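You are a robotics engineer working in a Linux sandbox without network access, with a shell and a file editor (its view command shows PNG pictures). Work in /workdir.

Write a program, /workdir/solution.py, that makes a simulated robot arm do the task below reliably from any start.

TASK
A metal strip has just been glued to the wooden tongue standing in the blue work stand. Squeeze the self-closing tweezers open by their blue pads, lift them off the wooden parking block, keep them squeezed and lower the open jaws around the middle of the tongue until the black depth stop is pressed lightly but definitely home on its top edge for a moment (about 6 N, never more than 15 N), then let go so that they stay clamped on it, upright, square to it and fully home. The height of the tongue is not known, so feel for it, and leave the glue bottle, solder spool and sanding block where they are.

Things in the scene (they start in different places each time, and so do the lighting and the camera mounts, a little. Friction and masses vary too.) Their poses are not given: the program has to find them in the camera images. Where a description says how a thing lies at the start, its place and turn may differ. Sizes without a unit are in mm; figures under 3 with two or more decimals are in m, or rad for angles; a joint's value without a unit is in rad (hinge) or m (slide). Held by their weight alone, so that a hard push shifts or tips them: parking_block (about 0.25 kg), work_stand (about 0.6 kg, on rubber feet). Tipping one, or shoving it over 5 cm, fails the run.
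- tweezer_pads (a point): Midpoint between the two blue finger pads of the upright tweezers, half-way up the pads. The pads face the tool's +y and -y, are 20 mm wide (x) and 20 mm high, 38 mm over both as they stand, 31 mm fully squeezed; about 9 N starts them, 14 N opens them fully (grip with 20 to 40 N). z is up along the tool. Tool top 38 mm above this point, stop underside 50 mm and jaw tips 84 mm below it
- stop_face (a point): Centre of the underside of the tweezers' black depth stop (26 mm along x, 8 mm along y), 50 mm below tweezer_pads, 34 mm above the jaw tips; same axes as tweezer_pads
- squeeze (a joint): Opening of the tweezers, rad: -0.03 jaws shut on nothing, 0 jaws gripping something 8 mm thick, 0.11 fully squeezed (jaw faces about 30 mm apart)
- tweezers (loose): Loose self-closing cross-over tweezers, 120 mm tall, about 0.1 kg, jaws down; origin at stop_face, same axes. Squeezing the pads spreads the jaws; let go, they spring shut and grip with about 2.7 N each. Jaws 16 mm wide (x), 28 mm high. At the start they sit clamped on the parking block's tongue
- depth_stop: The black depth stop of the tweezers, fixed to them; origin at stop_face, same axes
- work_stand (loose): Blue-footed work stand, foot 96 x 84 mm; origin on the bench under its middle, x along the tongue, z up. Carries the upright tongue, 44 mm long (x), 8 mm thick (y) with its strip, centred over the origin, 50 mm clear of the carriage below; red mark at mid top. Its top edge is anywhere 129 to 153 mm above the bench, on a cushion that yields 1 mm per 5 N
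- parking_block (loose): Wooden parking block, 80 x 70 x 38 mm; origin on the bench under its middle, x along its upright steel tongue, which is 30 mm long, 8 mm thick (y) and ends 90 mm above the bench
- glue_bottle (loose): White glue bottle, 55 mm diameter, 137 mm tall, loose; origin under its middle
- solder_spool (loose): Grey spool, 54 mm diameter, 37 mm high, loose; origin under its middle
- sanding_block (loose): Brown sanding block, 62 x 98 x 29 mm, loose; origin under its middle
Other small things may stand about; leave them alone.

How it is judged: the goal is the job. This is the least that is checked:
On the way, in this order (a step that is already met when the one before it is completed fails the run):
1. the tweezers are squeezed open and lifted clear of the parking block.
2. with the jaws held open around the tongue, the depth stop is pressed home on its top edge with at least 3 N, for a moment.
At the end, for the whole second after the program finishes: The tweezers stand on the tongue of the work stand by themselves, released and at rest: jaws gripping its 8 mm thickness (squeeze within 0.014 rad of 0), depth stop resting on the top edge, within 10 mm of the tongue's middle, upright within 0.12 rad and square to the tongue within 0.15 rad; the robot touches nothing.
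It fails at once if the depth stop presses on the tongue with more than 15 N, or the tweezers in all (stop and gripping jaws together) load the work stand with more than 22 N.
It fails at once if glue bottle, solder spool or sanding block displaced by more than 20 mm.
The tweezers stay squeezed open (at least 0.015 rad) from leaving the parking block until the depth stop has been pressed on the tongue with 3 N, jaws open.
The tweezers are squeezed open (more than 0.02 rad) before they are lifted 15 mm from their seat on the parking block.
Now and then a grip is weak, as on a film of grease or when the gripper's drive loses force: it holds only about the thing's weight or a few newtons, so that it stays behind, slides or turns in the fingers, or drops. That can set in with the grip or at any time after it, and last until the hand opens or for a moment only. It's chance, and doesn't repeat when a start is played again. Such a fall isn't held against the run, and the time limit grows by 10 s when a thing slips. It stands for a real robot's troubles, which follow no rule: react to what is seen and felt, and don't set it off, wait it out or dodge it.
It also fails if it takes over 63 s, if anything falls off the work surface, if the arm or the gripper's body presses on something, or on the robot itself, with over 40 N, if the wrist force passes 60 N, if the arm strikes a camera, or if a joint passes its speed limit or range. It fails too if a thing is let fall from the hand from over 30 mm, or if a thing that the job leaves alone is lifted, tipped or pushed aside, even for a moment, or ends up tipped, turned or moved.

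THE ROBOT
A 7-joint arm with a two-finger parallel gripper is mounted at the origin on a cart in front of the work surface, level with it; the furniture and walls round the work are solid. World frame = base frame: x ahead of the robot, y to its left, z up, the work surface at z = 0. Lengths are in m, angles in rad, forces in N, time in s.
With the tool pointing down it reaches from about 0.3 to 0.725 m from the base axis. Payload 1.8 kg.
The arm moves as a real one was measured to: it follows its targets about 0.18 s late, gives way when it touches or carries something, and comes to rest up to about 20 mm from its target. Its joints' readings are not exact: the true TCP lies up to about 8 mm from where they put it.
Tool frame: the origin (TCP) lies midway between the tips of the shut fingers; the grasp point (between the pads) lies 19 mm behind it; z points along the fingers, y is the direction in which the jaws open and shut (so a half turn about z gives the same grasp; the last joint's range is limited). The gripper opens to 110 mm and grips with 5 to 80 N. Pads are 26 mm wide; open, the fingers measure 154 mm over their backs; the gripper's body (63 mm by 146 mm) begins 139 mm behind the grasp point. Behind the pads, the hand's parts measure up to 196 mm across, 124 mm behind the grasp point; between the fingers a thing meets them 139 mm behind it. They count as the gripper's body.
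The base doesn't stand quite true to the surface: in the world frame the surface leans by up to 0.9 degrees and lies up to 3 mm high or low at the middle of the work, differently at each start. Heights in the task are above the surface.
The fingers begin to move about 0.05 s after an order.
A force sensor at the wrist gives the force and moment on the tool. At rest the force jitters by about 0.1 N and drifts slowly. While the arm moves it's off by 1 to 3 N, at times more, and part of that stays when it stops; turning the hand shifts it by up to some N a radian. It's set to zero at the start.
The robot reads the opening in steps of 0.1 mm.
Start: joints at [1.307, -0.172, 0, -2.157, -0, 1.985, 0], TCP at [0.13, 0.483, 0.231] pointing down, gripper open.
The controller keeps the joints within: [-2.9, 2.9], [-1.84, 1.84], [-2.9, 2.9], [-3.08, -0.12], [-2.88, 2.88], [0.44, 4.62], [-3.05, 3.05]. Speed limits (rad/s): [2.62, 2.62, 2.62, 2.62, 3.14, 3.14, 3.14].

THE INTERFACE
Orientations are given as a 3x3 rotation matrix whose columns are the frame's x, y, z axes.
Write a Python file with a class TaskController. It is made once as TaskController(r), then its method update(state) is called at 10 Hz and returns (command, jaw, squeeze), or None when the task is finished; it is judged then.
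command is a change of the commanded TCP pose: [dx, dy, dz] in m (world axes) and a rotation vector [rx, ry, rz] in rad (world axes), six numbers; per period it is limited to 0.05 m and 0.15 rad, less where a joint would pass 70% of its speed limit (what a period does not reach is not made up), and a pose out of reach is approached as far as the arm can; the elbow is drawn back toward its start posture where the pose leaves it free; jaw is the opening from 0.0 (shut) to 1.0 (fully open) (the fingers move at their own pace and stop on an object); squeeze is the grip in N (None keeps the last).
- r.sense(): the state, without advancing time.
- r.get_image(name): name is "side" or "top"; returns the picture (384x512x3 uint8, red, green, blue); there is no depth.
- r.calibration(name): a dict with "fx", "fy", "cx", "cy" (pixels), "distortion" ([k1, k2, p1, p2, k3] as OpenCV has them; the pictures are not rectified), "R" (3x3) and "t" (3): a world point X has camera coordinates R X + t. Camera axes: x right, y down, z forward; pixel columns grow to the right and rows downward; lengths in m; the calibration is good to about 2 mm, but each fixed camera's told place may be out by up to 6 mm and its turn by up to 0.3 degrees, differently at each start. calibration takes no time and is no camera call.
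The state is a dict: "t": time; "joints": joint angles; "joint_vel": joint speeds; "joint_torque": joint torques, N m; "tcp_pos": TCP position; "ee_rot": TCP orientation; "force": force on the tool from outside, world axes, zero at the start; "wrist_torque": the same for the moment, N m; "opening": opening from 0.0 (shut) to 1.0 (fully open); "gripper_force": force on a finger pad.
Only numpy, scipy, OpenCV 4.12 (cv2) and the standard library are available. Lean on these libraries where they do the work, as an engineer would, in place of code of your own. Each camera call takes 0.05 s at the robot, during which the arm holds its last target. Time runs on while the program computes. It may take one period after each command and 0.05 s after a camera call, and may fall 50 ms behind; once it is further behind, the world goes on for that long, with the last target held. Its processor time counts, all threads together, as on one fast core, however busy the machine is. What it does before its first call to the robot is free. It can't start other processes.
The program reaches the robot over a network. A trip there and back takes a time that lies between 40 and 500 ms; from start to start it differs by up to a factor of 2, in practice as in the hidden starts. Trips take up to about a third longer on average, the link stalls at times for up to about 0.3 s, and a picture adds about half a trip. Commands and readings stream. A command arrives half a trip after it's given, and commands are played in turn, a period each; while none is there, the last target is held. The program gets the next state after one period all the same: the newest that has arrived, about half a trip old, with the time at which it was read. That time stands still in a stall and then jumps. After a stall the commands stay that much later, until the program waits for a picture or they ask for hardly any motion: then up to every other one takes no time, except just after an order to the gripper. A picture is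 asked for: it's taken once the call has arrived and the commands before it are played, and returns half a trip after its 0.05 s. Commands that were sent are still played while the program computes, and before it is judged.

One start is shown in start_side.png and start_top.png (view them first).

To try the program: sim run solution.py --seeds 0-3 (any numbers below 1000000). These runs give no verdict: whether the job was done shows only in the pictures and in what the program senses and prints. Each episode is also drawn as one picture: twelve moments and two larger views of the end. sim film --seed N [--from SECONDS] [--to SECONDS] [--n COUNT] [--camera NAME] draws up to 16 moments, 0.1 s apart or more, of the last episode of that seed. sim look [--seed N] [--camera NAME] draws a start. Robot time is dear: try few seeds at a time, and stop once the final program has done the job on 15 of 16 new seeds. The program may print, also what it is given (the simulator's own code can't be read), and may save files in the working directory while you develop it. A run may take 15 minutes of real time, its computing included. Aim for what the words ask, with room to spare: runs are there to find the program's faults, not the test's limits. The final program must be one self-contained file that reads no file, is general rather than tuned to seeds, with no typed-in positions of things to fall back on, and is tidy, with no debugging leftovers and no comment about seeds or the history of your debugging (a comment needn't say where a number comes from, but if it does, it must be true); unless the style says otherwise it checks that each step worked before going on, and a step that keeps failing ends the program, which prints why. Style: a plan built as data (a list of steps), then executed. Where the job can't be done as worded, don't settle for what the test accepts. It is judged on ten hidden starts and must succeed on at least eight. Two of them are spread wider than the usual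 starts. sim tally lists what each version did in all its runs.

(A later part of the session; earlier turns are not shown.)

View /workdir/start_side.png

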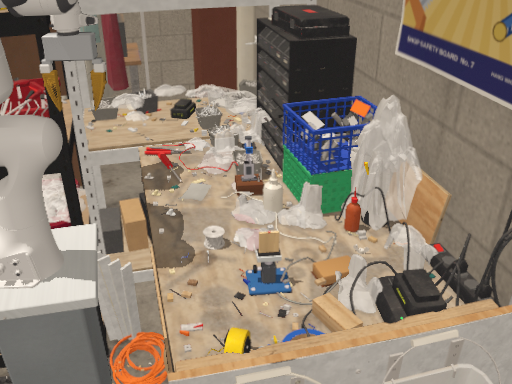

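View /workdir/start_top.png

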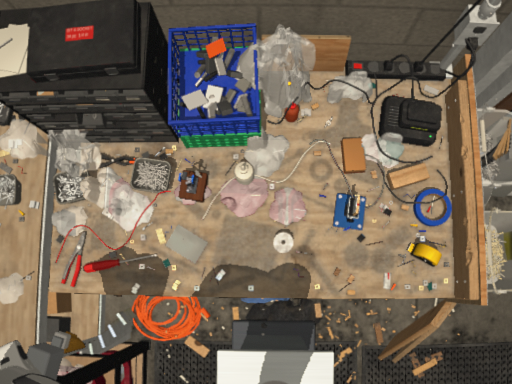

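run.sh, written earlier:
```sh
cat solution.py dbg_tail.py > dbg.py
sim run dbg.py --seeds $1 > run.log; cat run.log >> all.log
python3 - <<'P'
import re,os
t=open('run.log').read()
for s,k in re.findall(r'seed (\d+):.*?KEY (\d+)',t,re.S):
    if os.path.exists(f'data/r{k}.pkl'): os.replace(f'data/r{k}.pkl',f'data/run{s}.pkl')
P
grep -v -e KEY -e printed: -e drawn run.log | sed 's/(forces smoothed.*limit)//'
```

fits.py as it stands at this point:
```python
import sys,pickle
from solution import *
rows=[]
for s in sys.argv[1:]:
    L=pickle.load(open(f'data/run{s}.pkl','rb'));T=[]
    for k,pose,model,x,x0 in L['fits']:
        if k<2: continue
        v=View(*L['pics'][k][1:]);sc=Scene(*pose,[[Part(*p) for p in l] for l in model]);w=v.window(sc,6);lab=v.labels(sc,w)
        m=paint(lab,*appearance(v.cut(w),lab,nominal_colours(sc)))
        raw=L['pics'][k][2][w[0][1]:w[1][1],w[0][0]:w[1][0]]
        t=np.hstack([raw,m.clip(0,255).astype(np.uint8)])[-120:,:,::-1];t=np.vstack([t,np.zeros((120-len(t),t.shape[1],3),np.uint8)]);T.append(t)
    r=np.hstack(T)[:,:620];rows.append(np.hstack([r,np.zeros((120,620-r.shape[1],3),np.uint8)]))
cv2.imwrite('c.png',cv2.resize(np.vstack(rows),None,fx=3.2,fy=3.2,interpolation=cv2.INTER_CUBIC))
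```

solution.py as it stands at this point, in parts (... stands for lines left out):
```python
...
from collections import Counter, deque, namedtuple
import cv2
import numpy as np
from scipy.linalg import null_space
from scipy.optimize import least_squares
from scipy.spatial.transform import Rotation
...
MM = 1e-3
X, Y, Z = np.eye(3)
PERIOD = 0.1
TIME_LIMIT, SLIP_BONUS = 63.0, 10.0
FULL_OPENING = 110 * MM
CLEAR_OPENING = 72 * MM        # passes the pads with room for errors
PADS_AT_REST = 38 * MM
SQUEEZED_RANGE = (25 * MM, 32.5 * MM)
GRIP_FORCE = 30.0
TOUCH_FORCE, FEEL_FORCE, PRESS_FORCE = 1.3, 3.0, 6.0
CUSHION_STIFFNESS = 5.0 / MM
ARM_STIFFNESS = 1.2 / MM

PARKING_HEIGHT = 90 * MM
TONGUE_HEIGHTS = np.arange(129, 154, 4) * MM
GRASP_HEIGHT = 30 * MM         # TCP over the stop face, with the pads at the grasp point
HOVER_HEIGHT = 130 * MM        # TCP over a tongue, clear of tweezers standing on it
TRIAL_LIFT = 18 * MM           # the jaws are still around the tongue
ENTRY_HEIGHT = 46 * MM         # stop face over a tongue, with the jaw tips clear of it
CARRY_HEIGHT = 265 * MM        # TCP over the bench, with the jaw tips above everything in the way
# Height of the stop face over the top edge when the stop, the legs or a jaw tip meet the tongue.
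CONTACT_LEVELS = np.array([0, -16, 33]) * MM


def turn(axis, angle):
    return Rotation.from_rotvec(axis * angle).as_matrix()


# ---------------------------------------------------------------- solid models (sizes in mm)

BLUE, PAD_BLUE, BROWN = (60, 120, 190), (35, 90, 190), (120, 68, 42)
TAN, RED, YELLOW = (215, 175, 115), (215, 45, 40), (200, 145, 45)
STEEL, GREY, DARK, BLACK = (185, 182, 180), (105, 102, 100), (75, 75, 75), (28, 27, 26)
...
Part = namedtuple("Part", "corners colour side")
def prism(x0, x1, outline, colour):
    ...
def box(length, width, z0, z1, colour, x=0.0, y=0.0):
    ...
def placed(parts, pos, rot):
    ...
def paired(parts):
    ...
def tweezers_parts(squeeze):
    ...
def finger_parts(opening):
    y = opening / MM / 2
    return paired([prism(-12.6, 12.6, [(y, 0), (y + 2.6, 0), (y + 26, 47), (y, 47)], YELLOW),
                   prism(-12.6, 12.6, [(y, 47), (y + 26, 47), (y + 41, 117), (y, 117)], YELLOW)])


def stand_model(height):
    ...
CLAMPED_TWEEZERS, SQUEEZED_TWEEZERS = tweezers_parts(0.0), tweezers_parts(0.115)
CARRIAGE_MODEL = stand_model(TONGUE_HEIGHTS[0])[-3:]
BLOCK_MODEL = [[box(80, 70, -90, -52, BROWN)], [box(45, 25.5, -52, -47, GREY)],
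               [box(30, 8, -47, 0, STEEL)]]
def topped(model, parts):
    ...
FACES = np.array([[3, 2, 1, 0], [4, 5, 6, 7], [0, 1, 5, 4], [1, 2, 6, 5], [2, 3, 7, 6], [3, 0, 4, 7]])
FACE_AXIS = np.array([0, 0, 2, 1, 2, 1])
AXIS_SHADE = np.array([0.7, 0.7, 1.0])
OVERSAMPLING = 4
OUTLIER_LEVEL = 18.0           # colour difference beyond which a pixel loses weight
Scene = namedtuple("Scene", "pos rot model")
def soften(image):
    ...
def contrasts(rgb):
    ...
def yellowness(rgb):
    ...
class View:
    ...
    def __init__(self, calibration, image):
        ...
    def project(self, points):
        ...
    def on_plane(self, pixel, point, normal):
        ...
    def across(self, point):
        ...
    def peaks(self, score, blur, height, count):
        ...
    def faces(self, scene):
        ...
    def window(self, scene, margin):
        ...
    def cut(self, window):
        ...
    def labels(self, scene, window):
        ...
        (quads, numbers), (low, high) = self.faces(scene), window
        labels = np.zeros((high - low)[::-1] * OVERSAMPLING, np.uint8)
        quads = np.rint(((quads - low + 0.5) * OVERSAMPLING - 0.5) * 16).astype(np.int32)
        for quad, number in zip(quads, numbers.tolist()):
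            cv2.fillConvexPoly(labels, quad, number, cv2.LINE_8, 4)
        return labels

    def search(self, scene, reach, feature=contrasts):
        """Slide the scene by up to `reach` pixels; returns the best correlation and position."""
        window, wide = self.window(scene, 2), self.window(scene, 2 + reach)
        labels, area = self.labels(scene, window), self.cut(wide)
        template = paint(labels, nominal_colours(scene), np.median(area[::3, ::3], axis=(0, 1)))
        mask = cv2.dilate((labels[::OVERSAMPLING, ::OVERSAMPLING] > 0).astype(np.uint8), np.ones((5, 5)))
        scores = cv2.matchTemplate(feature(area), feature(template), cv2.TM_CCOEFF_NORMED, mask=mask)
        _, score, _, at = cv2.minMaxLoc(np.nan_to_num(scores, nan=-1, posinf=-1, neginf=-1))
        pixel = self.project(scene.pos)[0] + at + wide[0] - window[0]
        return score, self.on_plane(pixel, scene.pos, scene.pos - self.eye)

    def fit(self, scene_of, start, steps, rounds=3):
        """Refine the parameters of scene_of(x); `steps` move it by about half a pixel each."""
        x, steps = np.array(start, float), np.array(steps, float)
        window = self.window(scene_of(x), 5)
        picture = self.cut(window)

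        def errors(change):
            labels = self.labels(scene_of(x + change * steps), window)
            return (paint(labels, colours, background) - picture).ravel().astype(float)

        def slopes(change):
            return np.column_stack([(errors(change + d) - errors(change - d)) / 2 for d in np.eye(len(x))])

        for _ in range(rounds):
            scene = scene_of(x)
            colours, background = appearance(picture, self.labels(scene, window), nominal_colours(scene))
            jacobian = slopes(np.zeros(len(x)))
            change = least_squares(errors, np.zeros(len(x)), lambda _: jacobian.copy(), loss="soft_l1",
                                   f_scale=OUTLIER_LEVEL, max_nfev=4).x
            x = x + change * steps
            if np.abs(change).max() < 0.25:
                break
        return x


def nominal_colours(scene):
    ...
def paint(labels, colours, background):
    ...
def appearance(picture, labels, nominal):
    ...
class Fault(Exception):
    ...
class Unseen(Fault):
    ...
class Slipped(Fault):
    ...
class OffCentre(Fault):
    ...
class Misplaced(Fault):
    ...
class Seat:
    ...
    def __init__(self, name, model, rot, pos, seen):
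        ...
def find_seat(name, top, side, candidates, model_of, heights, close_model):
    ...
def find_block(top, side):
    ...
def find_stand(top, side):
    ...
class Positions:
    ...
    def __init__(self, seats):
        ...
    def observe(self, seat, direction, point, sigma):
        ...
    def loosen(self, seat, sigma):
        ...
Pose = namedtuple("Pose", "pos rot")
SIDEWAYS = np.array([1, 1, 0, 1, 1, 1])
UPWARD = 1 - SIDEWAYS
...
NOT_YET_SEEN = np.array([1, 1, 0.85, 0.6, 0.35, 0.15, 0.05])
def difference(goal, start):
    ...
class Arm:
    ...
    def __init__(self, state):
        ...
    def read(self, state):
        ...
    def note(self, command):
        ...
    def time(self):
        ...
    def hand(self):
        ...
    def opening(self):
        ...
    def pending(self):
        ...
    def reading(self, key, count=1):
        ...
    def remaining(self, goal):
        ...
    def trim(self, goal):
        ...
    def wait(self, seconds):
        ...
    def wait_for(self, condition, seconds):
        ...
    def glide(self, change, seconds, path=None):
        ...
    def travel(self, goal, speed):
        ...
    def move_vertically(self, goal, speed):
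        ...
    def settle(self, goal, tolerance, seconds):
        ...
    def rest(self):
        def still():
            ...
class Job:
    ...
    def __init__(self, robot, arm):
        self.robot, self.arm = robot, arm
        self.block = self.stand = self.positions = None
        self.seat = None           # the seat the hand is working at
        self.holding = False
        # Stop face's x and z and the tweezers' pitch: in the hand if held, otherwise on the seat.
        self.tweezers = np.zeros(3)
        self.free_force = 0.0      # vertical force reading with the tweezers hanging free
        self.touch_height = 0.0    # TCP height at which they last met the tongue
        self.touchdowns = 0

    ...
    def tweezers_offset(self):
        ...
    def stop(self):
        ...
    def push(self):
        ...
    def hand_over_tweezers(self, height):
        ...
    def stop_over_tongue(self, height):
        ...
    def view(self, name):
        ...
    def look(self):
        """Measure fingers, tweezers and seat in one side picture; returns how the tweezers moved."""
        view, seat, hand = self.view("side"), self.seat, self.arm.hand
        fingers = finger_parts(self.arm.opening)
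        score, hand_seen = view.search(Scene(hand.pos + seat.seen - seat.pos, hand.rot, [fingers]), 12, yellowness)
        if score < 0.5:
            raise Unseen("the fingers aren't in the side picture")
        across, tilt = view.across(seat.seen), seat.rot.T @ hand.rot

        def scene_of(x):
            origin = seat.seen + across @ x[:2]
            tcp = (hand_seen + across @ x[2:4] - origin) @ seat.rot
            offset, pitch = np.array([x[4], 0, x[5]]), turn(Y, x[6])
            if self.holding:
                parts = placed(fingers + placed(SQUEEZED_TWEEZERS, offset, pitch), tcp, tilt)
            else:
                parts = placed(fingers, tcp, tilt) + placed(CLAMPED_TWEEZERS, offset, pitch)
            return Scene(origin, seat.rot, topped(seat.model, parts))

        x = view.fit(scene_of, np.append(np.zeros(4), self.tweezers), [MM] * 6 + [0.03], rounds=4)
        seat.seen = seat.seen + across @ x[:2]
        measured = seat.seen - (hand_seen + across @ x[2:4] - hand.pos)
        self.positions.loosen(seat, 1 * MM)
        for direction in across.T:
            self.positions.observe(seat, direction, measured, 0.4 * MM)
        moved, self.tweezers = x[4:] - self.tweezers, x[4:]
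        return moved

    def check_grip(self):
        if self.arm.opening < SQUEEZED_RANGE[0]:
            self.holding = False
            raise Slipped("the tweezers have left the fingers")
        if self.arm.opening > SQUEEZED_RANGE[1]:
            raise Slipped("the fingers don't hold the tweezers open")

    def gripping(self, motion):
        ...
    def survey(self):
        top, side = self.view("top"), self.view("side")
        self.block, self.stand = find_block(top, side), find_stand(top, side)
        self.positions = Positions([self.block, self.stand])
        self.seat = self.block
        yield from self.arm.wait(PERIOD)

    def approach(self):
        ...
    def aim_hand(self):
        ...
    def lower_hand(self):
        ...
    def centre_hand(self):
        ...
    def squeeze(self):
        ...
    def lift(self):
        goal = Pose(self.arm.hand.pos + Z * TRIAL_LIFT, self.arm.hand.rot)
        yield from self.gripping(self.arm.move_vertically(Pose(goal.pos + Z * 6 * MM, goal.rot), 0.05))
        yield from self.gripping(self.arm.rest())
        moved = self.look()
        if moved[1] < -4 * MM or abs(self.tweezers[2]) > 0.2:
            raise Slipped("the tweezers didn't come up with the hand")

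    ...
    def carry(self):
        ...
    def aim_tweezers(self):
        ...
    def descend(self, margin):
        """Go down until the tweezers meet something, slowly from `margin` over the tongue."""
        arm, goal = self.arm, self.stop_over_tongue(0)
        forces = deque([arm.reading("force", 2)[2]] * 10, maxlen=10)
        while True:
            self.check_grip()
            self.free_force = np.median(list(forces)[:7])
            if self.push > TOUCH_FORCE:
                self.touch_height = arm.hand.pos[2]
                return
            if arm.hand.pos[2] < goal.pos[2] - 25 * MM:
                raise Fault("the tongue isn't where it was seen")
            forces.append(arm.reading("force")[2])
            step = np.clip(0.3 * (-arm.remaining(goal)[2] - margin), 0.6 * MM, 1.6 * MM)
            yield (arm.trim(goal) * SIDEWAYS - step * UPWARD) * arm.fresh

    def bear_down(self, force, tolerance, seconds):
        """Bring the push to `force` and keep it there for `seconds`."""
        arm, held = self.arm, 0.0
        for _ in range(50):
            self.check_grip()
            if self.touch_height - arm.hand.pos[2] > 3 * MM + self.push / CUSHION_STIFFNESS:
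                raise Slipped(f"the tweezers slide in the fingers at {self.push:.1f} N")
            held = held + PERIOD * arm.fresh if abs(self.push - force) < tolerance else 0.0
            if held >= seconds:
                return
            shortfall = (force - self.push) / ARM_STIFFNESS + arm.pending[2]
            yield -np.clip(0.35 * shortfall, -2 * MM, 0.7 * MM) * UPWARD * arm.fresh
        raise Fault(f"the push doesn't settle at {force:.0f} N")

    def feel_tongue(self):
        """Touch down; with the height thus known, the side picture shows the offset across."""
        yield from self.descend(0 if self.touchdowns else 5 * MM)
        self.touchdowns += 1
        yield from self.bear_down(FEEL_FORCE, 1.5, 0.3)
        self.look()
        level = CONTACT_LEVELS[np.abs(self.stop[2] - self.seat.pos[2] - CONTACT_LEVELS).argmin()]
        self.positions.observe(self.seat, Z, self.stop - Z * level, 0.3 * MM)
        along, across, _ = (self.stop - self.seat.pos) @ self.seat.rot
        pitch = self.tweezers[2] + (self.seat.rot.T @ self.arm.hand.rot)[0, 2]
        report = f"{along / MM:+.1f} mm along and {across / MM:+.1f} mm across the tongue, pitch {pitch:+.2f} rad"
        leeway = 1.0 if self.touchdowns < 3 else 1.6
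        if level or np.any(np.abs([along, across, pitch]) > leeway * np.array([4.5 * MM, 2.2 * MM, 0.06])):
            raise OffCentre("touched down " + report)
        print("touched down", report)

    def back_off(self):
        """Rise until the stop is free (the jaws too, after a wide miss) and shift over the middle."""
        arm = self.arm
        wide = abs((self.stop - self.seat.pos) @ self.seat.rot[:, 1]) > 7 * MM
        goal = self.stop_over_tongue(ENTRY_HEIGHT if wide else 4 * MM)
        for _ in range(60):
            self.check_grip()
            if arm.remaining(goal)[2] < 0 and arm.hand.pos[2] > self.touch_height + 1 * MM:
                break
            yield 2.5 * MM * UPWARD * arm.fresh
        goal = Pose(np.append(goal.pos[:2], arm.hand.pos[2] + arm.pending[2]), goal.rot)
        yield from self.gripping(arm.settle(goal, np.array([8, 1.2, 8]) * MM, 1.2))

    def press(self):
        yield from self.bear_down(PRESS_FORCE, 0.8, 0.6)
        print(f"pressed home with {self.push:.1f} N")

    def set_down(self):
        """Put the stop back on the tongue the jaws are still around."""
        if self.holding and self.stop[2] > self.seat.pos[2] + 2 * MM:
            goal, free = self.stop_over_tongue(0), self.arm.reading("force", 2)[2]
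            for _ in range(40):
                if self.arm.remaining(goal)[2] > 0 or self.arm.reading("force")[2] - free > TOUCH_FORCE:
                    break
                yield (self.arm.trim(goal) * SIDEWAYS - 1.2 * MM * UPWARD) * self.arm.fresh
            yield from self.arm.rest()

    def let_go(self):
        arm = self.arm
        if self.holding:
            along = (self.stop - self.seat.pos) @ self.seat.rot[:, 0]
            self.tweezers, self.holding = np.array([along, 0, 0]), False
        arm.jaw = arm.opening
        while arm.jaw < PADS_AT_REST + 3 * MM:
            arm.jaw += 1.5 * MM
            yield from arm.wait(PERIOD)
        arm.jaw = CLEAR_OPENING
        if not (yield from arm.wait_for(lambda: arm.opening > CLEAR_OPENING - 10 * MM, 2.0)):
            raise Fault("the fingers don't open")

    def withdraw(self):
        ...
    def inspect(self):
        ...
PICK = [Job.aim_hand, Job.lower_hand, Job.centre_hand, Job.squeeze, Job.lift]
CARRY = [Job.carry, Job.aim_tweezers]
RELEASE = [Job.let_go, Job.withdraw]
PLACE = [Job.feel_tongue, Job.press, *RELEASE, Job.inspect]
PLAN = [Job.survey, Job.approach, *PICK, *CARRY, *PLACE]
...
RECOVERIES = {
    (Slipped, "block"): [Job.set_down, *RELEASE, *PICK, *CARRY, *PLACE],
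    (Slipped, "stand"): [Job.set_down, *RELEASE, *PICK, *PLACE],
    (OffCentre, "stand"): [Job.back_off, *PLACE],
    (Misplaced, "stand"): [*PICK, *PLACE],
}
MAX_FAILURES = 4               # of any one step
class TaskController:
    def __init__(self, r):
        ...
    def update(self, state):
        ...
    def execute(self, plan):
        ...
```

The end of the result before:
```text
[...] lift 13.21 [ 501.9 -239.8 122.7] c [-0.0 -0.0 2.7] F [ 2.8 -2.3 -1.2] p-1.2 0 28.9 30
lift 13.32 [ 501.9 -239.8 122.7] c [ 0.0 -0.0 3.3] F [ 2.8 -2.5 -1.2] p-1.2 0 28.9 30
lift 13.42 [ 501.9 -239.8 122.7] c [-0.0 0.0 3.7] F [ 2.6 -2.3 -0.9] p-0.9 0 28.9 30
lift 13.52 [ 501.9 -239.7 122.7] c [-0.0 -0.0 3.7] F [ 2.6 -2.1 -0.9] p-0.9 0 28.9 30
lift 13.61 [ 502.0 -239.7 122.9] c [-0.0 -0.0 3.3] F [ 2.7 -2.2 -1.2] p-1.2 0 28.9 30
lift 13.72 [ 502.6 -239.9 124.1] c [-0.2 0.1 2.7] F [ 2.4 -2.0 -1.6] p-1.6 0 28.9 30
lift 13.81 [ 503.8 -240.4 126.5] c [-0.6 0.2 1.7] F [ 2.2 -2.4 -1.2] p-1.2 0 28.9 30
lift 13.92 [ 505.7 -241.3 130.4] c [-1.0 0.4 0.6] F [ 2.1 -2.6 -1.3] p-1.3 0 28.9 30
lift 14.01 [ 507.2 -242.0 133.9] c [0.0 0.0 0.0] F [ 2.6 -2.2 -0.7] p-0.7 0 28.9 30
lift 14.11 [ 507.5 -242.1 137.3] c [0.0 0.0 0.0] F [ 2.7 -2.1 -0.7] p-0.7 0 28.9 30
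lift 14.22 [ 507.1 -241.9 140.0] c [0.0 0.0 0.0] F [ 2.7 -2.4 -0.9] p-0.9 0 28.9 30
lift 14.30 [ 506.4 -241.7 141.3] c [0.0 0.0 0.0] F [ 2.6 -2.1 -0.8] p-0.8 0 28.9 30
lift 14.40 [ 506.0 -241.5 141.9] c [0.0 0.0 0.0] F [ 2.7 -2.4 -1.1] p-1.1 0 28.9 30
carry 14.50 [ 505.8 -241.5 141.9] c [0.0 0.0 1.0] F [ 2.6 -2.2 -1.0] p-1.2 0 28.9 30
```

```bash
cd /workdir; python3 - <<'E'
s=open('solution.py').read()
s=s.replace('''[(y, 47), (y + 26, 47), (y + 41, 117), (y, 117)], YELLOW)])''','''[(y, 47), (y + 26, 47), (y + 41, 117), (y, 117)], YELLOW),
                   box(30, 31, 117, 140, STEEL, y=y + 27)])''')
s=s.replace('''    def fit(self, scene_of''','''    def choose(self, scenes, backdrop, window):
        """Misfit of each scene, drawn over an earlier view, within the window."""
        picture, behind = self.cut(window), backdrop.cut(window)
        return np.array([np.minimum(np.abs(paint(self.labels(s, window), nominal_colours(s), behind) - picture), 90).sum()
                         for s in scenes])

    def fit(self, scene_of''')
s=s.replace('''        x = view.fit(scene_of, np.append(np.zeros(4), self.tweezers), [MM] * 6 + [0.03], rounds=4)
''','''        start = np.append(np.zeros(4), self.tweezers)
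        centre = (hand_seen - Z * 35 * MM) if self.holding else (seat.seen + Z * 30 * MM)
        window = view.window(Scene(centre, seat.rot, [[box(90, 30, -55, 55, GREY)]]), 0)
        for changes in (SLIDES_AND_TURNS, SHIFTS):
            guesses = start + np.pad(changes, ((0, 0), (4, 0)))
            start = guesses[view.choose(map(scene_of, guesses), self.backdrop, window).argmin()]
        x = view.fit(scene_of, start, [MM] * 6 + [0.03], rounds=4)
''')
s=s.replace('''

def turn(axis''','''# Ways the tweezers may have moved since they were last seen: (x, z, pitch), turning about the pads.
SLIDES_AND_TURNS = np.array([(-50 * MM * np.sin(pitch), 3 * MM * slide + 50 * MM * (1 - np.cos(pitch)), pitch)
                             for slide in range(-8, 6) for pitch in 0.1 * np.arange(-4, 5)])
SHIFTS = np.array([(2.5 * MM * shift, 0, pitch) for shift in range(-4, 5) for pitch in (-0.08, 0, 0.08)])


def turn(axis''',1)
s=s.replace("        self.seat = self.block\n","        self.seat, self.backdrop = self.block, side\n")
s=s.replace("        self.holding = False\n        # Stop","        self.backdrop = None       # the side view from before the hand came into it\n        self.holding = False\n        # Stop")
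open('solution.py','w').write(s)
E
cat > t5.py <<'E'
import sys,pickle,time,glob
from solution import *
rng=np.random.default_rng(0)
class R:
    def calibration(s,n): return s.c
    def get_image(s,n): return s.i
    def sense(s): return s.st
def relook(L,k,pre,st,dtw=np.zeros(3),dp=np.zeros(3)):
    r=R();r.c,r.i=L['pics'][k][1:];r.st=st
    j=Job(r,Arm(st));j.backdrop=View(*L['pics'][1][1:])
    j.seat=Seat(pre['seat'],BLOCK_MODEL if pre['seat']=='block' else CARRIAGE_MODEL,pre['rot'],pre['pos']+dp,pre['seen'].copy())
    j.block=j.seat if pre['seat']=='block' else None
    j.positions=Positions([j.seat,Seat('',0,0,np.zeros(3),0)]);j.holding=pre['holding'];j.tweezers=pre['tw']+dtw
    j.look();return j
if __name__=='__main__':
  for s in sys.argv[1:]:
    L=pickle.load(open(f'data/run{s}.pkl','rb'))
    for k,pre,st in L['looks']:
        t=time.process_time();j=relook(L,k,pre,st);t=time.process_time()-t
        out=[]
        for n in range(4):
            p=rng.uniform(-.3,.3);d=np.array([-.05*np.sin(p)+rng.uniform(-.003,.003),rng.uniform(-.01,.02),p])
            try: out.append(((relook(L,k,pre,st,d).tweezers-j.tweezers)*1e3).round().astype(int).tolist())
            except Fault as f: out.append(str(f))
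        print(s,pre['seat'],int(pre['holding']),(j.tweezers*1e3).round(1),((j.seat.pos-pre['pos'])*1e3).round(1),'%.2f'%t,out)
E
OMP_NUM_THREADS=1 python3 t5.py 0 1 2
```

```text
0 block 0 [5.2 1.6 1.7] [-1.6 -0.8 -1.4] 0.52 [[0, 0, -3], [0, 0, -2], [0, 0, -3], [0, 0, 1]]
0 block 1 [  0.6 -27.8   7.2] [-0.3 -0.9 -1.3] 0.29 [[0, 1, -6], [0, 0, 4], [0, 0, 24], [0, 0, 16]]
0 stand 1 [  0.6 -28.4  14.2] [2.2 1.2 2.9] 0.20 [[0, 0, -8], [0, 0, -1], [0, 0, -3], [0, 0, -3]]
0 stand 1 [  0.1 -28.3  19.5] [ 0.2 -0.2 -0.3] 0.17 [[0, 0, 7], [0, 0, 7], [0, 0, 8], [0, 0, 2]]
0 stand 0 [ 0.7  0.9 38. ] [-0.3  0.2  0.3] 0.18 [[0, 0, 1], [0, 1, 1], [0, 0, -9], [0, 1, 1]]
1 block 0 [-2.  -0.5 11.6] [10.  -2.6 -1.9] 0.19 [[-1, -36, 1], [0, 0, 0], [0, 0, 0], [0, 0, 0]]
1 block 1 [ -1.4 -27.5  21.8] [ 0.5 -0.7 -1.1] 0.22 [[0, 0, -5], [0, 0, 0], [0, 0, -1], [0, 0, 0]]
1 stand 1 [ -1.7 -26.2   7.4] [ 2.  -4.2 -5.3] 0.22 [[1, 0, 20], [0, 0, 12], [0, 0, 19], [0, 0, 7]]
1 stand 1 [ -1.4 -26.5  20.8] [ 0.4 -0.3 -0.3] 0.18 [[-1, 0, -1], [0, 1, -6], [-1, -1, -4], [-1, 0, 10]]
1 stand 1 [ -1.6 -26.9  10. ] [ 0.  -0.5 -0.6] 0.22 [[0, 0, 4], [0, 0, 2], [0, 0, 8], [0, 0, 13]]
1 stand 0 [-2.8  2.4  5. ] [-0.7 -0.2 -0.6] 0.28 [[0, -1, 5], [0, 0, 8], [0, 0, 7], [0, 0, 1]]
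2 block 0 [ 0.6  0.3 -3.8] [-0.2 -1.5 -2.3] 0.22 [[0, 0, 0], [0, 0, -1], [0, 0, -2], [0, 0, -1]]
2 block 1 [  1.  -29.5  -9. ] [ 0.1 -1.  -1.5] 0.31 [[0, 0, 4], [0, 0, -1], [0, 0, 2], [0, 0, 1]]
2 stand 1 [  0.7 -29.7   6.3] [1.2 0.6 1.7] 0.22 [[0, 0, 0], [0, 0, 4], [0, 0, -1], [0, 0, -2]]
2 stand 1 [  1.2 -30.3  -3.8] [-0.1 -0.2 -0.5] 0.14 [[0, 0, -2], [0, 0, 12], [0, 0, 30], [0, 0, 13]]
2 stand 1 [  0.3 -30.7   6.3] [-0.2 -0.2 -0.4] 0.13 [[0, 0, -9], [0, 0, -4], [0, 0, -3], [0, 0, -5]]
2 stand 1 [  0.8 -30.9  -1.7] [ 0.1 -0.3 -0.6] 0.22 [[0, 0, 5], [0, 1, 6], [0, 1, 1], [0, 0, 2]]
2 stand 0 [-0.6  0.5  7.5] [-0.3  0.2  0.3] 0.18 [[0, 1, 2], [0, 0, 4], [0, 0, 1], [0, 0, 0]]
```

```bash
cd /workdir; python3 - <<'E'
s=open('solution.py').read()
def rep(a,b):
    global s
    assert s.count(a)==1,(a,s.count(a)); s=s.replace(a,b)
rep('''    def search(self''','''    def erase(self, scene):
        """Fill the scene's place in the picture with its surroundings."""
        window = self.window(scene, 6)
        mask = cv2.dilate(self.labels(scene, window)[::OVERSAMPLING, ::OVERSAMPLING], np.ones((5, 5)))
        self.cut(window)[:] = cv2.inpaint(self.cut(window).astype(np.uint8), mask, 3, cv2.INPAINT_TELEA)

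    def search(self''')
rep("        self.seat, self.backdrop = self.block, side\n","        side.erase(Scene(self.block.seen, self.block.rot, [CLAMPED_TWEEZERS]))\n        self.seat, self.backdrop = self.block, side\n")
rep("ARM_STIFFNESS = 1.2 / MM","ARM_STIFFNESS = 0.75 / MM")
rep('''        goal = Pose(self.arm.hand.pos + Z * TRIAL_LIFT, self.arm.hand.rot)
        yield from self.gripping(self.arm.move_vertically(Pose(goal.pos + Z * 6 * MM, goal.rot), 0.05))
''','''        yield from self.gripping(self.arm.glide(TRIAL_LIFT * UPWARD, 0.9))
''')
rep("TRIAL_LIFT = 18 * MM           # the jaws are still around the tongue","TRIAL_LIFT = 24 * MM           # the jaws stay around the tongue")
rep('''        forces = deque([arm''','''        # Over a short way, trimming only fights the joints' hysteresis.
        trimmed = SIDEWAYS * (arm.hand.pos[2] - goal.pos[2] > TRIAL_LIFT)
        forces = deque([arm''')
rep("yield (arm.trim(goal) * SIDEWAYS - step * UPWARD) * arm.fresh","yield (arm.trim(goal) * trimmed - step * UPWARD) * arm.fresh")
rep("-np.clip(0.35 * shortfall, -2 * MM, 0.7 * MM)","-np.clip(0.35 * shortfall, -2 * MM, 0.8 * MM)")
a=s.index("        wide = abs(");b=s.index("    def press(self)")
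s=s[:a]+'''        wide = abs((self.stop - self.seat.pos) @ self.seat.rot[:, 1]) > 7 * MM
        shift = difference(self.stop_over_tongue(0), arm.hand) * SIDEWAYS
        for _ in range(25):
            self.check_grip()
            if arm.hand.pos[2] > self.touch_height + 0.3 * MM:
                break
            yield 2 * MM * UPWARD * arm.fresh
        if wide:
            yield from self.gripping(arm.glide(arm.remaining(self.stop_over_tongue(ENTRY_HEIGHT + 6 * MM)) * UPWARD, 1.2))
        yield from self.gripping(arm.glide(1.15 * shift, 0.4))
        yield from self.gripping(arm.rest())

'''+s[b:]
rep("yield (self.arm.trim(goal) * SIDEWAYS - 1.2 * MM * UPWARD) * self.arm.fresh","yield -1.2 * MM * UPWARD * self.arm.fresh")
rep('''            arm.jaw += 1.5 * MM
            yield from arm.wait(PERIOD)
''','''            arm.jaw += 1.5 * MM
            yield 0.3 * MM * UPWARD     # the spreading pads would add to the push
''')
rep("np.array([4.5 * MM, 2.2 * MM, 0.06])","np.array([5 * MM, 2.5 * MM, 0.06])")
open('solution.py','w').write(s)
E
bash run.sh 3-10
```

```text
seed 3: ran (36.81 s, 2.02 s of it while the program computed)
  peaks : {'wrist_N': 8.34, 'joint_speed': 0.25}
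    block at (0.426, 0.055), 90 mm high, turned -0.33 rad, match 0.77
    stand at (0.410, -0.133), 142 mm high, turned 0.08 rad, match 0.67
       look t=5.1 tw [ -3.1   0.4 -19.4] moved [ -3.1   0.4 -19.4] dpos [ 3.8 -0.8 -0.5] dseen [ 1.6 -0.4 -0.2] cpu 0.21
    pads felt +2.9 mm from the middle of the hand
       look t=13.1 tw [  1.7 -32.2  -6.9] moved [-0.  -0.  12.5] dpos [ 1.4 -0.9 -1.2] dseen [ 0.8 -0.4 -0.5] cpu 0.18
       look t=18.7 tw [  1.1 -30.8  -3.5] moved [-0.6  1.4  3.4] dpos [-0.5 -0.6 -2.1] dseen [-0.2 -0.2 -0.3] cpu 0.16
       look t=24.8 tw [  1.  -30.8  -3.2] moved [-0.1 -0.   0.3] dpos [ 0.1 -0.4 -0.6] dseen [-0.2 -0.1 -0.2] cpu 0.24
    24.8 s, feel_tongue: touched down +1.4 mm along and +4.8 mm across the tongue, pitch -0.00 rad
       look t=29.7 tw [  1.2 -30.9  -5.5] moved [ 0.2 -0.1 -2.3] dpos [-0.1 -0.4 -0.4] dseen [-0.  -0.1 -0.1] cpu 0.19
    touched down +1.2 mm along and -0.5 mm across the tongue, pitch -0.01 rad
    pressed home with 5.5 N
       look t=35.1 tw [  0.7   1.4 -24. ] moved [ -1.    1.4 -24. ] dpos [-0.5  0.5  0.5] dseen [-0.1 -0.  -0.1] cpu 0.30
    the tweezers stand +0.7 mm from the middle, stop +1.4 mm over the edge, pitch -0.02 rad
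    done after 35.4 s
       survey 0.0, approach 1.5, aim_hand 4.9, lower_hand 5.3, centre_hand 7.6, squeeze 10.7, lift 11.5, carry 12.9, aim_tweezers 18.4, feel_tongue 20.3, back_off 24.6, feel_tongue 26.7, press 29.5, let_go 31.7, withdraw 32.9, inspect 34.9, end 35.4
seed 4: ran (34.18 s, 1.49 s of it while the program computed)
  peaks : {'wrist_N': 7.66, 'joint_speed': 0.22}
    block at (0.533, -0.083), 90 mm high, turned -0.34 rad, match 0.83
    stand at (0.475, 0.286), 148 mm high, turned -0.43 rad, match 0.68
       look t=5.6 tw [1.1 1.3 8.6] moved [1.1 1.3 8.6] dpos [10.1 -1.5  0.9] dseen [-0.9 -0.2 -0.6] cpu 0.26
    pads felt -5.0 mm from the middle of the hand
       look t=14.5 tw [ -0.3 -28.1  27.9] moved [-0.7  0.1 19.2] dpos [ 0.1 -0.8 -1.4] dseen [-0.  -0.4 -0.6] cpu 0.27
       look t=20.7 tw [ -1.  -26.3  12.4] moved [ -0.7   1.8 -15.5] dpos [3.6 0.2 1.9] dseen [ 0.4 -0.2 -0.3] cpu 0.17
       look t=27.0 tw [ -1.1 -28.5  15.2] moved [-0.1 -2.2  2.8] dpos [ 0.4 -0.1 -0.1] dseen [-0.  -0.  -0.1] cpu 0.11
    touched down -0.2 mm along and -0.4 mm across the tongue, pitch +0.01 rad
    pressed home with 5.5 N
       look t=32.5 tw [ 0.9  2.3 29.2] moved [ 0.8  2.3 29.2] dpos [-0.2 -0.2 -0.3] dseen [ 0. -0. -0.] cpu 0.18
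    the tweezers stand +0.9 mm from the middle, stop +2.3 mm over the edge, pitch +0.03 rad
    done after 32.8 s
       survey 0.0, approach 1.3, aim_hand 5.2, lower_hand 5.8, centre_hand 8.1, squeeze 12.1, lift 12.9, carry 14.3, aim_tweezers 20.5, feel_tongue 22.2, press 26.8, let_go 29.0, withdraw 30.2, inspect 32.3, end 32.8
seed 5: ran (39.19 s, 1.78 s of it while the program computed)
  peaks : {'wrist_N': 8.44, 'joint_speed': 0.19}
    block at (0.571, 0.083), 90 mm high, turned -0.44 rad, match 0.61
    stand at (0.437, -0.259), 152 mm high, turned -0.22 rad, match 0.67
       look t=5.4 tw [3.  1.1 2.1] moved [3.  1.1 2.1] dpos [ 8.  -2.  -0.8] dseen [-2.   0.2 -0.6] cpu 0.20
    pads felt -3.2 mm from the middle of the hand
       look t=14.2 tw [  3.1 -28.7  11.1] moved [-0.4  1.9  9. ] dpos [ 0.7 -0.7 -1.1] dseen [ 0.5 -0.8 -1.3] cpu 0.19
       look t=20.6 tw [  3.7 -27.7 -16.8] moved [  0.6   1.  -27.9] dpos [-1.1 -1.7 -5.5] dseen [0.1 0.  0.1] cpu 0.20
       look t=26.3 tw [  3.6 -27.7  -9.8] moved [-0.1  0.   7. ] dpos [ 0.7 -0.3 -0.2] dseen [ 0.3 -0.1 -0.1] cpu 0.21
    26.3 s, feel_tongue: touched down -0.5 mm along and +6.9 mm across the tongue, pitch -0.01 rad
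       look t=31.3 tw [  3.6 -28.3 -13.3] moved [ 0.  -0.6 -3.5] dpos [-0.  -0.4 -0.4] dseen [-0. -0. -0.] cpu 0.20
    touched down +1.2 mm along and -1.4 mm across the tongue, pitch -0.02 rad
    pressed home with 5.8 N
       look t=37.5 tw [  1.8   0.7 -16.8] moved [  0.    0.7 -16.8] dpos [-0.7  0.3  0.2] dseen [ 0.1 -0.1 -0.1] cpu 0.28
    the tweezers stand +1.8 mm from the middle, stop +0.7 mm over the edge, pitch -0.02 rad
    done after 37.7 s
       survey 0.0, approach 1.6, aim_hand 5.1, lower_hand 5.6, centre_hand 7.9, squeeze 11.4, lift 12.4, carry 13.9, aim_tweezers 20.2, feel_tongue 22.2, back_off 26.0, feel_tongue 28.3, press 31.0, let_go 33.6, withdraw 35.0, inspect 37.0, end 37.7
seed 6: ran (34.53 s, 1.99 s of it while the program computed)
  peaks : {'wrist_N': 8.04, 'joint_speed': 0.25}
    block at (0.497, -0.192), 90 mm high, turned -0.17 rad, match 0.84
    stand at (0.488, 0.175), 153 mm high, turned -0.13 rad, match 0.71
       look t=6.2 tw [-2.5 -0.2  6.6] moved [-2.5 -0.2  6.6] dpos [2.5 1.6 2.6] dseen [ 1.5 -0.1  0.3] cpu 0.30
    pads felt -4.3 mm from the middle of the hand
       look t=14.6 tw [ -0.7 -28.3   9.4] moved [0.5 1.2 2.8] dpos [ 0.4 -0.6 -0.8] dseen [0.2 0.  0.1] cpu 0.29
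       look t=20.9 tw [ -0.8 -28.2 -21.7] moved [ -0.1   0.1 -31. ] dpos [4.5 0.1 1.9] dseen [0.2 0.  0.1] cpu 0.15
       look t=27.3 tw [ -0.8 -28.8  49.3] moved [ 0.1 -0.6 71. ] dpos [-0.1 -0.1 -0.2] dseen [-0.2  0.  -0. ] cpu 0.14
    touched down +0.4 mm along and +0.1 mm across the tongue, pitch +0.05 rad
    pressed home with 5.6 N
       look t=32.9 tw [ 0.2  0.  20.5] moved [-0.6  0.  20.5] dpos [-0.4  0.2  0.1] dseen [0.  0.  0.1] cpu 0.19
    the tweezers stand +0.2 mm from the middle, stop +0.0 mm over the edge, pitch +0.02 rad
    done after 33.1 s
       survey 0.0, approach 1.7, aim_hand 6.0, lower_hand 6.6, centre_hand 8.8, squeeze 11.9, lift 12.9, carry 14.2, aim_tweezers 20.5, feel_tongue 22.3, press 27.0, let_go 29.4, withdraw 30.6, inspect 32.7, end 33.1
seed 7: ran (38.13 s, 1.84 s of it while the program computed)
  peaks : {'wrist_N': 8.2, 'joint_speed': 0.17}
    block at (0.507, 0.151), 90 mm high, turned 0.33 rad, match 0.79
    stand at (0.448, -0.269), 138 mm high, turned -0.27 rad, match 0.70
       look t=4.9 tw [ 1.9 -1.4 -9.1] moved [ 1.9 -1.4 -9.1] dpos [1.8 1.6 3.6] dseen [-1.8  0.8  0.8] cpu 0.35
    pads felt -5.8 mm from the middle of the hand
       look t=13.3 tw [ -2.7 -27.9  -2.4] moved [-1.9 -0.1  6.6] dpos [-0.9 -0.3 -0.9] dseen [-0.8 -0.1 -0.5] cpu 0.20
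       look t=19.7 tw [ -0.7 -26.8  15.5] moved [ 2.   1.1 17.9] dpos [-1.8 -1.4 -4.9] dseen [-0.  0.  0.] cpu 0.27
       look t=26.1 tw [ -1.4 -27.2  -4.5] moved [ -0.7  -0.4 -20. ] dpos [ 0.4 -0.2 -0.1] dseen [-0.2  0.  -0. ] cpu 0.25
    26.1 s, feel_tongue: touched down -0.9 mm along and +3.9 mm across the tongue, pitch -0.01 rad
       look t=30.9 tw [ -1.3 -27.6 -11.4] moved [ 0.1 -0.4 -6.8] dpos [-0.3 -0.2 -0.3] dseen [-0.1  0.   0. ] cpu 0.15
    touched down +1.9 mm along and -0.9 mm across the tongue, pitch -0.01 rad
    pressed home with 5.4 N
       look t=36.4 tw [ 2.   0.5 -9.3] moved [-0.6  0.5 -9.3] dpos [-0.6  0.8  0.7] dseen [0.2 0.  0.1] cpu 0.23
    the tweezers stand +2.0 mm from the middle, stop +0.5 mm over the edge, pitch -0.01 rad
    done after 36.7 s
       survey 0.0, approach 1.3, aim_hand 4.6, lower_hand 5.2, centre_hand 7.3, squeeze 10.4, lift 11.4, carry 12.9, aim_tweezers 19.5, feel_tongue 21.5, back_off 25.8, feel_tongue 28.0, press 30.6, let_go 33.0, withdraw 34.2, inspect 36.3, end 36.7
seed 8: ran (36.29 s, 1.64 s of it while the program computed)
  peaks : {'wrist_N': 8.31, 'joint_speed': 0.28}
    block at (0.439, -0.232), 90 mm high, turned -0.12 rad, match 0.85
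    stand at (0.447, 0.207), 133 mm high, turned 0.28 rad, match 0.62
       look t=6.4 tw [ 0.7 -0.6  5.1] moved [ 0.7 -0.6  5.1] dpos [ 3.  -0.3  0.2] dseen [-0.4  0.7  0.7] cpu 0.24
    pads felt -2.7 mm from the middle of the hand
       look t=15.3 tw [  0.7 -28.9   5.7] moved [0.1 0.2 0.6] dpos [ 1.1 -0.3 -0.1] dseen [ 0. -0. -0.] cpu 0.35
       look t=22.3 tw [ -0.1 -28.   17.2] moved [-0.9  0.9 11.5] dpos [3.3 0.  0.9] dseen [ 0.8 -0.   0.1] cpu 0.29
       look t=28.9 tw [  0.8 -29.4  25.6] moved [ 0.9 -1.3  8.4] dpos [ 0.6 -0.5 -0.9] dseen [-0.2 -0.  -0.1] cpu 0.23
    touched down +0.6 mm along and +0.1 mm across the tongue, pitch +0.02 rad
    pressed home with 5.6 N
       look t=34.6 tw [-0.3  1.8  3.7] moved [-1.3  1.8  3.7] dpos [-0.5  0.5  0.5] dseen [-0.1  0.1  0.2] cpu 0.31
    the tweezers stand -0.3 mm from the middle, stop +1.8 mm over the edge, pitch +0.00 rad
    done after 34.9 s
       survey 0.0, approach 1.4, aim_hand 6.0, lower_hand 6.6, centre_hand 9.0, squeeze 12.5, lift 13.5, carry 14.9, aim_tweezers 21.9, feel_tongue 23.9, press 28.6, let_go 30.9, withdraw 32.2, inspect 34.3, end 34.9
seed 9: ran (38.24 s, 2.26 s of it while the program computed)
  peaks : {'wrist_N': 8.18, 'joint_speed': 0.16}
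    block at (0.506, 0.191), 90 mm high, turned 0.41 rad, match 0.83
    stand at (0.592, -0.218), 149 mm high, turned 0.27 rad, match 0.65
       look t=5.2 tw [ 0.7 -0.2 -4.8] moved [ 0.7 -0.2 -4.8] dpos [-3.5  0.6  0.2] dseen [-0.4  0.1  0.1] cpu 0.19
    pads felt -5.0 mm from the middle of the hand
       look t=13.3 tw [ -0.5 -30.2  20.8] moved [-0.3 -2.4 25.6] dpos [ 0.6 -0.6 -1.3] dseen [-0.2  0.2  0.3] cpu 0.18
       look t=19.9 tw [ -0.6 -29.    9.1] moved [ -0.2   1.2 -11.6] dpos [-2.1 -0.3 -1.8] dseen [ 0.5 -0.1  0.1] cpu 0.29
       look t=26.3 tw [ -1.1 -29.3  21.8] moved [-0.4 -0.3 12.6] dpos [ 0.7 -0.5 -0.4] dseen [ 0.3 -0.1 -0.1] cpu 0.17
    26.3 s, feel_tongue: touched down +0.9 mm along and +5.0 mm across the tongue, pitch +0.02 rad
       look t=30.2 tw [ -1.  -29.3  17.9] moved [ 0.1 -0.  -3.9] dpos [ 0.1 -0.1 -0.1] dseen [ 0.1 -0.  -0. ] cpu 0.18
    touched down +1.4 mm along and -1.3 mm across the tongue, pitch +0.01 rad
    pressed home with 5.5 N
       look t=36.5 tw [ 0.9  1.3 11.9] moved [-1.2  1.3 11.9] dpos [-1.   0.4  0.1] dseen [-0.  -0.1 -0.1] cpu 0.33
    the tweezers stand +0.9 mm from the middle, stop +1.3 mm over the edge, pitch +0.01 rad
    done after 36.9 s
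       survey 0.0, approach 1.7, aim_hand 5.0, lower_hand 5.4, centre_hand 7.7, squeeze 10.8, lift 11.7, carry 13.1, aim_tweezers 19.6, feel_tongue 21.6, back_off 25.9, feel_tongue 27.9, press 30.0, let_go 33.0, withdraw 34.1, inspect 36.3, end 36.9
seed 10: ran (38.92 s, 1.94 s of it while the program computed)
  peaks : {'wrist_N': 7.38, 'joint_speed': 0.3}
    block at (0.415, -0.265), 90 mm high, turned 0.35 rad, match 0.79
    stand at (0.564, 0.102), 131 mm high, turned -0.33 rad, match 0.70
       look t=6.0 tw [ 5.4 -1.7 -5.3] moved [ 5.4 -1.7 -5.3] dpos [ 1.9 -1.7 -1.7] dseen [-1.6  0.5  0.2] cpu 0.51
    pads felt -8.5 mm from the middle of the hand
       look t=15.0 tw [ -0.7 -27.7  23.2] moved [ 0.3  1.  28.5] dpos [ 0.6 -0.3 -0.4] dseen [0.1 0.1 0.2] cpu 0.41
       look t=21.4 tw [ -2.  -28.1  33.1] moved [-1.3 -0.4  9.9] dpos [ 0.9  3.  13.6] dseen [ 0.3 -0.5 -0.8] cpu 0.15
       look t=26.9 tw [ -1.9 -28.7 -21.4] moved [  0.1  -0.6 -54.5] dpos [ 0.1 -0.3 -0.6] dseen [ 0.  -0.1 -0.1] cpu 0.24
    26.9 s, feel_tongue: touched down +0.3 mm along and +3.8 mm across the tongue, pitch -0.02 rad
       look t=31.8 tw [ -1.4 -29.2   6.7] moved [ 0.5 -0.5 28.1] dpos [-0.  -0.4 -0.4] dseen [-0.1 -0.  -0.1] cpu 0.19
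    touched down +1.2 mm along and +1.0 mm across the tongue, pitch +0.00 rad
    pressed home with 5.6 N
       look t=37.3 tw [ 2.3  0.5 13.7] moved [ 0.8  0.5 13.7] dpos [-0.5  0.6  0.6] dseen [-0.1  0.1  0.1] cpu 0.17
    the tweezers stand +2.3 mm from the middle, stop +0.5 mm over the edge, pitch +0.01 rad
    done after 37.5 s
       survey 0.0, approach 1.3, aim_hand 5.5, lower_hand 6.4, centre_hand 8.7, squeeze 12.0, lift 13.3, carry 14.7, aim_tweezers 21.2, feel_tongue 22.3, back_off 26.7, feel_tongue 28.9, press 31.6, let_go 33.8, withdraw 35.0, inspect 37.1, end 37.5
8 run
```

```bash
cd /workdir; cat > extra.py <<'E'

def truth(self):
    arm=self.arm
    for _ in range(25):
        if arm.hand.pos[2] > self.touch_height + 0.3 * MM: break
        yield 2 * MM * UPWARD * arm.fresh
    out=[]
    for side in (1,-1):
        g=self.stop_over_tongue(0); g=Pose(np.append((g.pos+side*4*MM*self.seat.rot[:,1])[:2],arm.hand.pos[2]),g.rot)
        yield from arm.settle(g,np.array([8,1,8])*MM,1.5); yield from arm.wait(.4)
        rest=arm.reading('wrist_torque',3); arm.jaw=30*MM
        for c in arm.wait(3):
            m=(arm.reading('wrist_torque')-rest)@arm.hand.rot[:,0]
            if abs(m)>.1: break
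            arm.jaw=min(arm.jaw+.4*MM,36*MM); yield c
        e=(self.stop-self.seat.pos)@self.seat.rot[:,1]
        print('   TRUTH est across %.1f opening %.1f moment %.2f'%(e/MM,arm.opening/MM,m)); arm.jaw=0
        out.append((e/MM,(37.6-arm.opening/MM)/2*2.9)); yield from arm.wait(.7)
    print('   TRUTH bias(est-true) %.1f'%((out[0][0]-out[0][1]+out[1][0]+out[1][1])/2))
    yield from arm.settle(Pose(np.append(self.stop_over_tongue(0).pos[:2],arm.hand.pos[2]),g.rot),np.array([8,1,8])*MM,1.5)
def first(self):
    try: yield from self.feel_tongue()
    except OffCentre as f: print('  ',f)
def cap(self):
    arm=self.arm; arm.jaw=0; yield from arm.wait(.8); f=arm.reading('force',3)[2]
    g=self.hand_over_tweezers(88*MM)
    yield from arm.move_vertically(self.hand_over_tweezers(96*MM),.06); yield from arm.rest(); f=arm.reading('force',3)[2]
    for _ in range(50):
        if arm.reading('force')[2]-f>3.5: break
        yield -.8*MM*UPWARD
    yield from arm.wait(.5); print('   cap pushed',arm.reading('force')[2]-f, (arm.hand.pos-self.seat.pos)[2])
    yield from arm.glide(.05*UPWARD,.8); arm.jaw=CLEAR_OPENING; yield from arm.wait(.8)
def last(self):
    try: yield from self.inspect()
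    except Misplaced as f: print(f)
PLAN=[Job.survey, Job.approach, *PICK, *CARRY, first, truth, first, Job.press,*RELEASE,last,cap,last]
E
sed 's/cat solution.py dbg_tail.py/cat solution.py $2 dbg_tail.py/' -i run.sh; mkdir -p keep; cp data/run*.pkl keep/; bash run.sh 11-13 extra.py
python3 - <<'E'
import pickle,numpy as np
np.set_printoptions(suppress=True,precision=1)
for s in range(11):
    L=pickle.load(open(f'keep/run{s}.pkl','rb'));lk=L['looks']
    b0=lk[0][1]['pos'];b1=lk[1][1]['pos'];st=[f for f in L['fits'] if f[0]<2][3][1][0];s1=lk[-1][1]['pos']
    print(s,(b0*1e3)[:2].round(),'block',(b1-b0)*1e3,(st*1e3)[:2].round(),'stand',(s1-st)*1e3)
E
```

```text
seed 11: ran (54.29 s, 1.8 s of it while the program computed)
  peaks : {'wrist_N': 6.81, 'joint_speed': 0.27}
    block at (0.447, -0.200), 90 mm high, turned -0.37 rad, match 0.80
    stand at (0.547, 0.163), 129 mm high, turned -0.49 rad, match 0.60
       look t=5.7 tw [ 0.8  1.7 -9.5] moved [ 0.8  1.7 -9.5] dpos [10.  -3.1 -1.7] dseen [-0.6 -0.4 -0.8] cpu 0.39
    pads felt -0.3 mm from the middle of the hand
       look t=13.3 tw [  1.4 -31.8  -9.4] moved [0.3 0.8 0.1] dpos [ 0.5 -0.5 -0.6] dseen [-0.2 -0.1 -0.2] cpu 0.27
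       look t=20.0 tw [  0.4 -33.1   9.2] moved [-1.  -1.3 18.6] dpos [6.5 0.5 5. ] dseen [0.1 0.  0.1] cpu 0.24
       look t=26.2 tw [  0.6 -32.5   0.9] moved [ 0.2  0.5 -8.4] dpos [-0.1 -0.1 -0.3] dseen [-0.1 -0.  -0.1] cpu 0.20
    touched down +0.6 mm along and +0.7 mm across the tongue, pitch -0.00 rad
       TRUTH est across 4.0 opening 36.1 moment -0.11
       TRUTH est across -1.6 opening 33.3 moment 0.19
       TRUTH bias(est-true) 3.2
       look t=38.4 tw [  1.3 -32.4  -0.5] moved [ 0.7  0.2 -1.3] dpos [-0.2 -0.2 -0.4] dseen [-0. -0. -0.] cpu 0.22
       touched down -1.0 mm along and -3.7 mm across the tongue, pitch +0.00 rad
    pressed home with 5.7 N
       look t=44.5 tw [ -0.3   1.1 -31.2] moved [  0.5   1.1 -31.2] dpos [-0.3  0.9  1.1] dseen [-0. -0. -0.] cpu 0.23
    the tweezers stand -0.3 mm from the middle, stop +1.1 mm over the edge, pitch -0.03 rad
       cap pushed 4.806910217165017 0.08707037824495598
       look t=52.7 tw [-0.5  0.6 -6.1] moved [-0.2 -0.4 25.1] dpos [-0.  -0.1 -0.3] dseen [0.  0.  0.1] cpu 0.19
    the tweezers stand -0.5 mm from the middle, stop +0.6 mm over the edge, pitch -0.01 rad
    done after 52.9 s
       survey 0.0, approach 1.2, aim_hand 5.3, lower_hand 6.0, centre_hand 8.3, squeeze 11.1, lift 11.6, carry 13.0, aim_tweezers 19.6, first 21.3, truth 26.0, first 35.5, press 38.2, let_go 40.8, withdraw 42.1, last 44.2, cap 44.7, last 52.4, end 52.9
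seed 12: ran (53.21 s, 1.79 s of it while the program computed)
  peaks : {'wrist_N': 7.73, 'joint_speed': 0.18}
    block at (0.579, 0.132), 90 mm high, turned -0.37 rad, match 0.61
    stand at (0.461, -0.239), 134 mm high, turned -0.33 rad, match 0.66
       look t=5.3 tw [  2.2   5.  -11.4] moved [  2.2   5.  -11.4] dpos [ 5.1 -3.  -3.3] dseen [-2.1 -1.4 -3.4] cpu 0.32
    pads felt -4.9 mm from the middle of the hand
       look t=14.0 tw [  0.9 -28.3  32.8] moved [-1.2  0.2 44.3] dpos [-1.1 -2.9 -6.6] dseen [-1.2 -3.6 -6.8] cpu 0.28
       look t=20.6 tw [  2.9 -27.7 -24.8] moved [  2.    0.5 -57.6] dpos [-0.4  0.7  1.9] dseen [-0.4  0.1  0. ] cpu 0.25
       look t=26.1 tw [  2.5 -27.7 -18.8] moved [-0.4  0.1  6. ] dpos [ 0.4 -0.2 -0.2] dseen [-0.1  0.  -0. ] cpu 0.30
       touched down -1.1 mm along and +6.8 mm across the tongue, pitch -0.02 rad
       TRUTH est across 4.5 opening 34.4 moment -0.18
       TRUTH est across -4.9 opening 32.4 moment 0.30
       TRUTH bias(est-true) 1.3
       look t=37.1 tw [  3.  -27.7 -30.8] moved [  0.5  -0.1 -12. ] dpos [-0.2 -0.2 -0.2] dseen [-0.  0. -0.] cpu 0.24
    touched down -2.1 mm along and +0.3 mm across the tongue, pitch -0.02 rad
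    pressed home with 5.6 N
       look t=43.4 tw [ -1.7   0.7 -13.8] moved [  0.5   0.7 -13.8] dpos [-0.8  0.4  0.2] dseen [ 0.1 -0.   0. ] cpu 0.24
    the tweezers stand -1.7 mm from the middle, stop +0.7 mm over the edge, pitch -0.01 rad
       cap pushed 4.99305230757954 0.08762853410904459
       look t=51.6 tw [-1.8  1.3  6.5] moved [-0.1  0.6 20.2] dpos [-0.1  0.   0. ] dseen [ 0.1 -0.  -0. ] cpu 0.17
    the tweezers stand -1.8 mm from the middle, stop +1.3 mm over the edge, pitch +0.01 rad
    done after 51.8 s
       survey 0.0, approach 1.4, aim_hand 4.9, lower_hand 5.5, centre_hand 7.8, squeeze 11.3, lift 12.3, carry 13.7, aim_tweezers 20.4, first 22.1, truth 25.9, first 34.8, press 36.8, let_go 39.7, withdraw 40.9, last 43.1, cap 43.6, last 51.2, end 51.8
seed 13: ran (53.26 s, 2.02 s of it while the program computed)
  peaks : {'wrist_N': 8.94, 'joint_speed': 0.2}
    block at (0.544, 0.103), 90 mm high, turned -0.49 rad, match 0.66
    stand at (0.418, -0.245), 139 mm high, turned -0.24 rad, match 0.69
       look t=5.0 tw [ 3.9  0.9 14.4] moved [ 3.9  0.9 14.4] dpos [ 2.1 -0.5 -0.3] dseen [-2.7  0.5 -0.1] cpu 0.26
    pads felt -5.1 mm from the middle of the hand
       look t=14.6 tw [  0.7 -28.3  30.5] moved [-0.2 -0.  16.1] dpos [ 0.1 -1.1 -2.3] dseen [-0.2 -0.5 -1. ] cpu 0.23
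       look t=20.9 tw [  1.7 -27.3   3.1] moved [  1.1   1.1 -27.4] dpos [-3.3 -0.4 -1.7] dseen [ 0.6 -0.1 -0. ] cpu 0.31
       look t=27.1 tw [  1.4 -27.5  11.5] moved [-0.3 -0.2  8.4] dpos [ 1.  -0.2 -0.1] dseen [-0.1 -0.1 -0.1] cpu 0.24
       touched down -1.3 mm along and +5.3 mm across the tongue, pitch +0.01 rad
       TRUTH est across 3.6 opening 35.6 moment -0.21
       TRUTH est across -2.2 opening 33.7 moment 0.13
       TRUTH bias(est-true) 2.0
       look t=37.7 tw [  1.9 -27.6   5.5] moved [ 0.5 -0.1 -6. ] dpos [-0.2 -0.2 -0.2] dseen [-0.  0.  0.] cpu 0.24
    touched down -0.0 mm along and -0.4 mm across the tongue, pitch +0.00 rad
    pressed home with 5.5 N
       look t=43.7 tw [0.6 0.8 7.6] moved [0.1 0.8 7.6] dpos [-1.1  0.4  0.2] dseen [0.1 0.  0.1] cpu 0.30
    the tweezers stand +0.6 mm from the middle, stop +0.8 mm over the edge, pitch +0.01 rad
       cap pushed 4.487986534597079 0.08771630538509334
       look t=51.6 tw [ 0.5  1.5 27.7] moved [-0.1  0.7 20.1] dpos [-0.  0.  0.] dseen [-0.  -0.  -0.1] cpu 0.23
    the tweezers stand +0.5 mm from the middle, stop +1.5 mm over the edge, pitch +0.03 rad
    done after 51.9 s
       survey 0.0, approach 1.3, aim_hand 4.8, lower_hand 5.3, centre_hand 7.6, squeeze 11.9, lift 12.9, carry 14.4, aim_tweezers 20.7, first 22.6, truth 26.6, first 34.9, press 37.5, let_go 40.2, withdraw 41.4, last 43.5, cap 43.9, last 51.4, end 51.9
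3 run
0 [ 500. -235.] block [-3.4 -7.   3.7] [517. 116.] stand [ 0.  -3.9  5.5]
1 [494. 132.] block [  8.6 -10.    3.7] [ 541. -151.] stand [  7.1 -15.8   1.2]
2 [438. -69.] block [-0.9 -5.9  1.4] [563. 200.] stand [-0.3 -7.   3.4]
3 [426.  55.] block [ 4.4  2.6 -2.6] [ 410. -133.] stand [ 1.6 -4.  -1.3]
4 [533. -83.] block [ 9.1 -5.2  3.5] [475. 286.] stand [10.1 -3.9  3.4]
5 [571.  83.] block [ 7.7 -3.1 -0.2] [ 437. -259.] stand [  3.5 -11.3  -1.5]
6 [ 497. -192.] block [ 1.5 -2.3  5.5] [488. 175.] stand [ 5.4 -1.8  4.6]
7 [507. 151.] block [ 0.7 -4.4  6.6] [ 448. -269.] stand [-2.2 -9.2  1.1]
8 [ 439. -232.] block [ 2.5 -2.7  2.1] [447. 207.] stand [ 5.7 -2.1  0.8]
9 [506. 191.] block [-4.4 -4.7  3. ] [ 592. -218.] stand [-5.7 -9.2  2.5]
10 [ 415. -265.] block [  0.3 -11.2   6. ] [564. 102.] stand [  0.1 -11.5  18.2]
```

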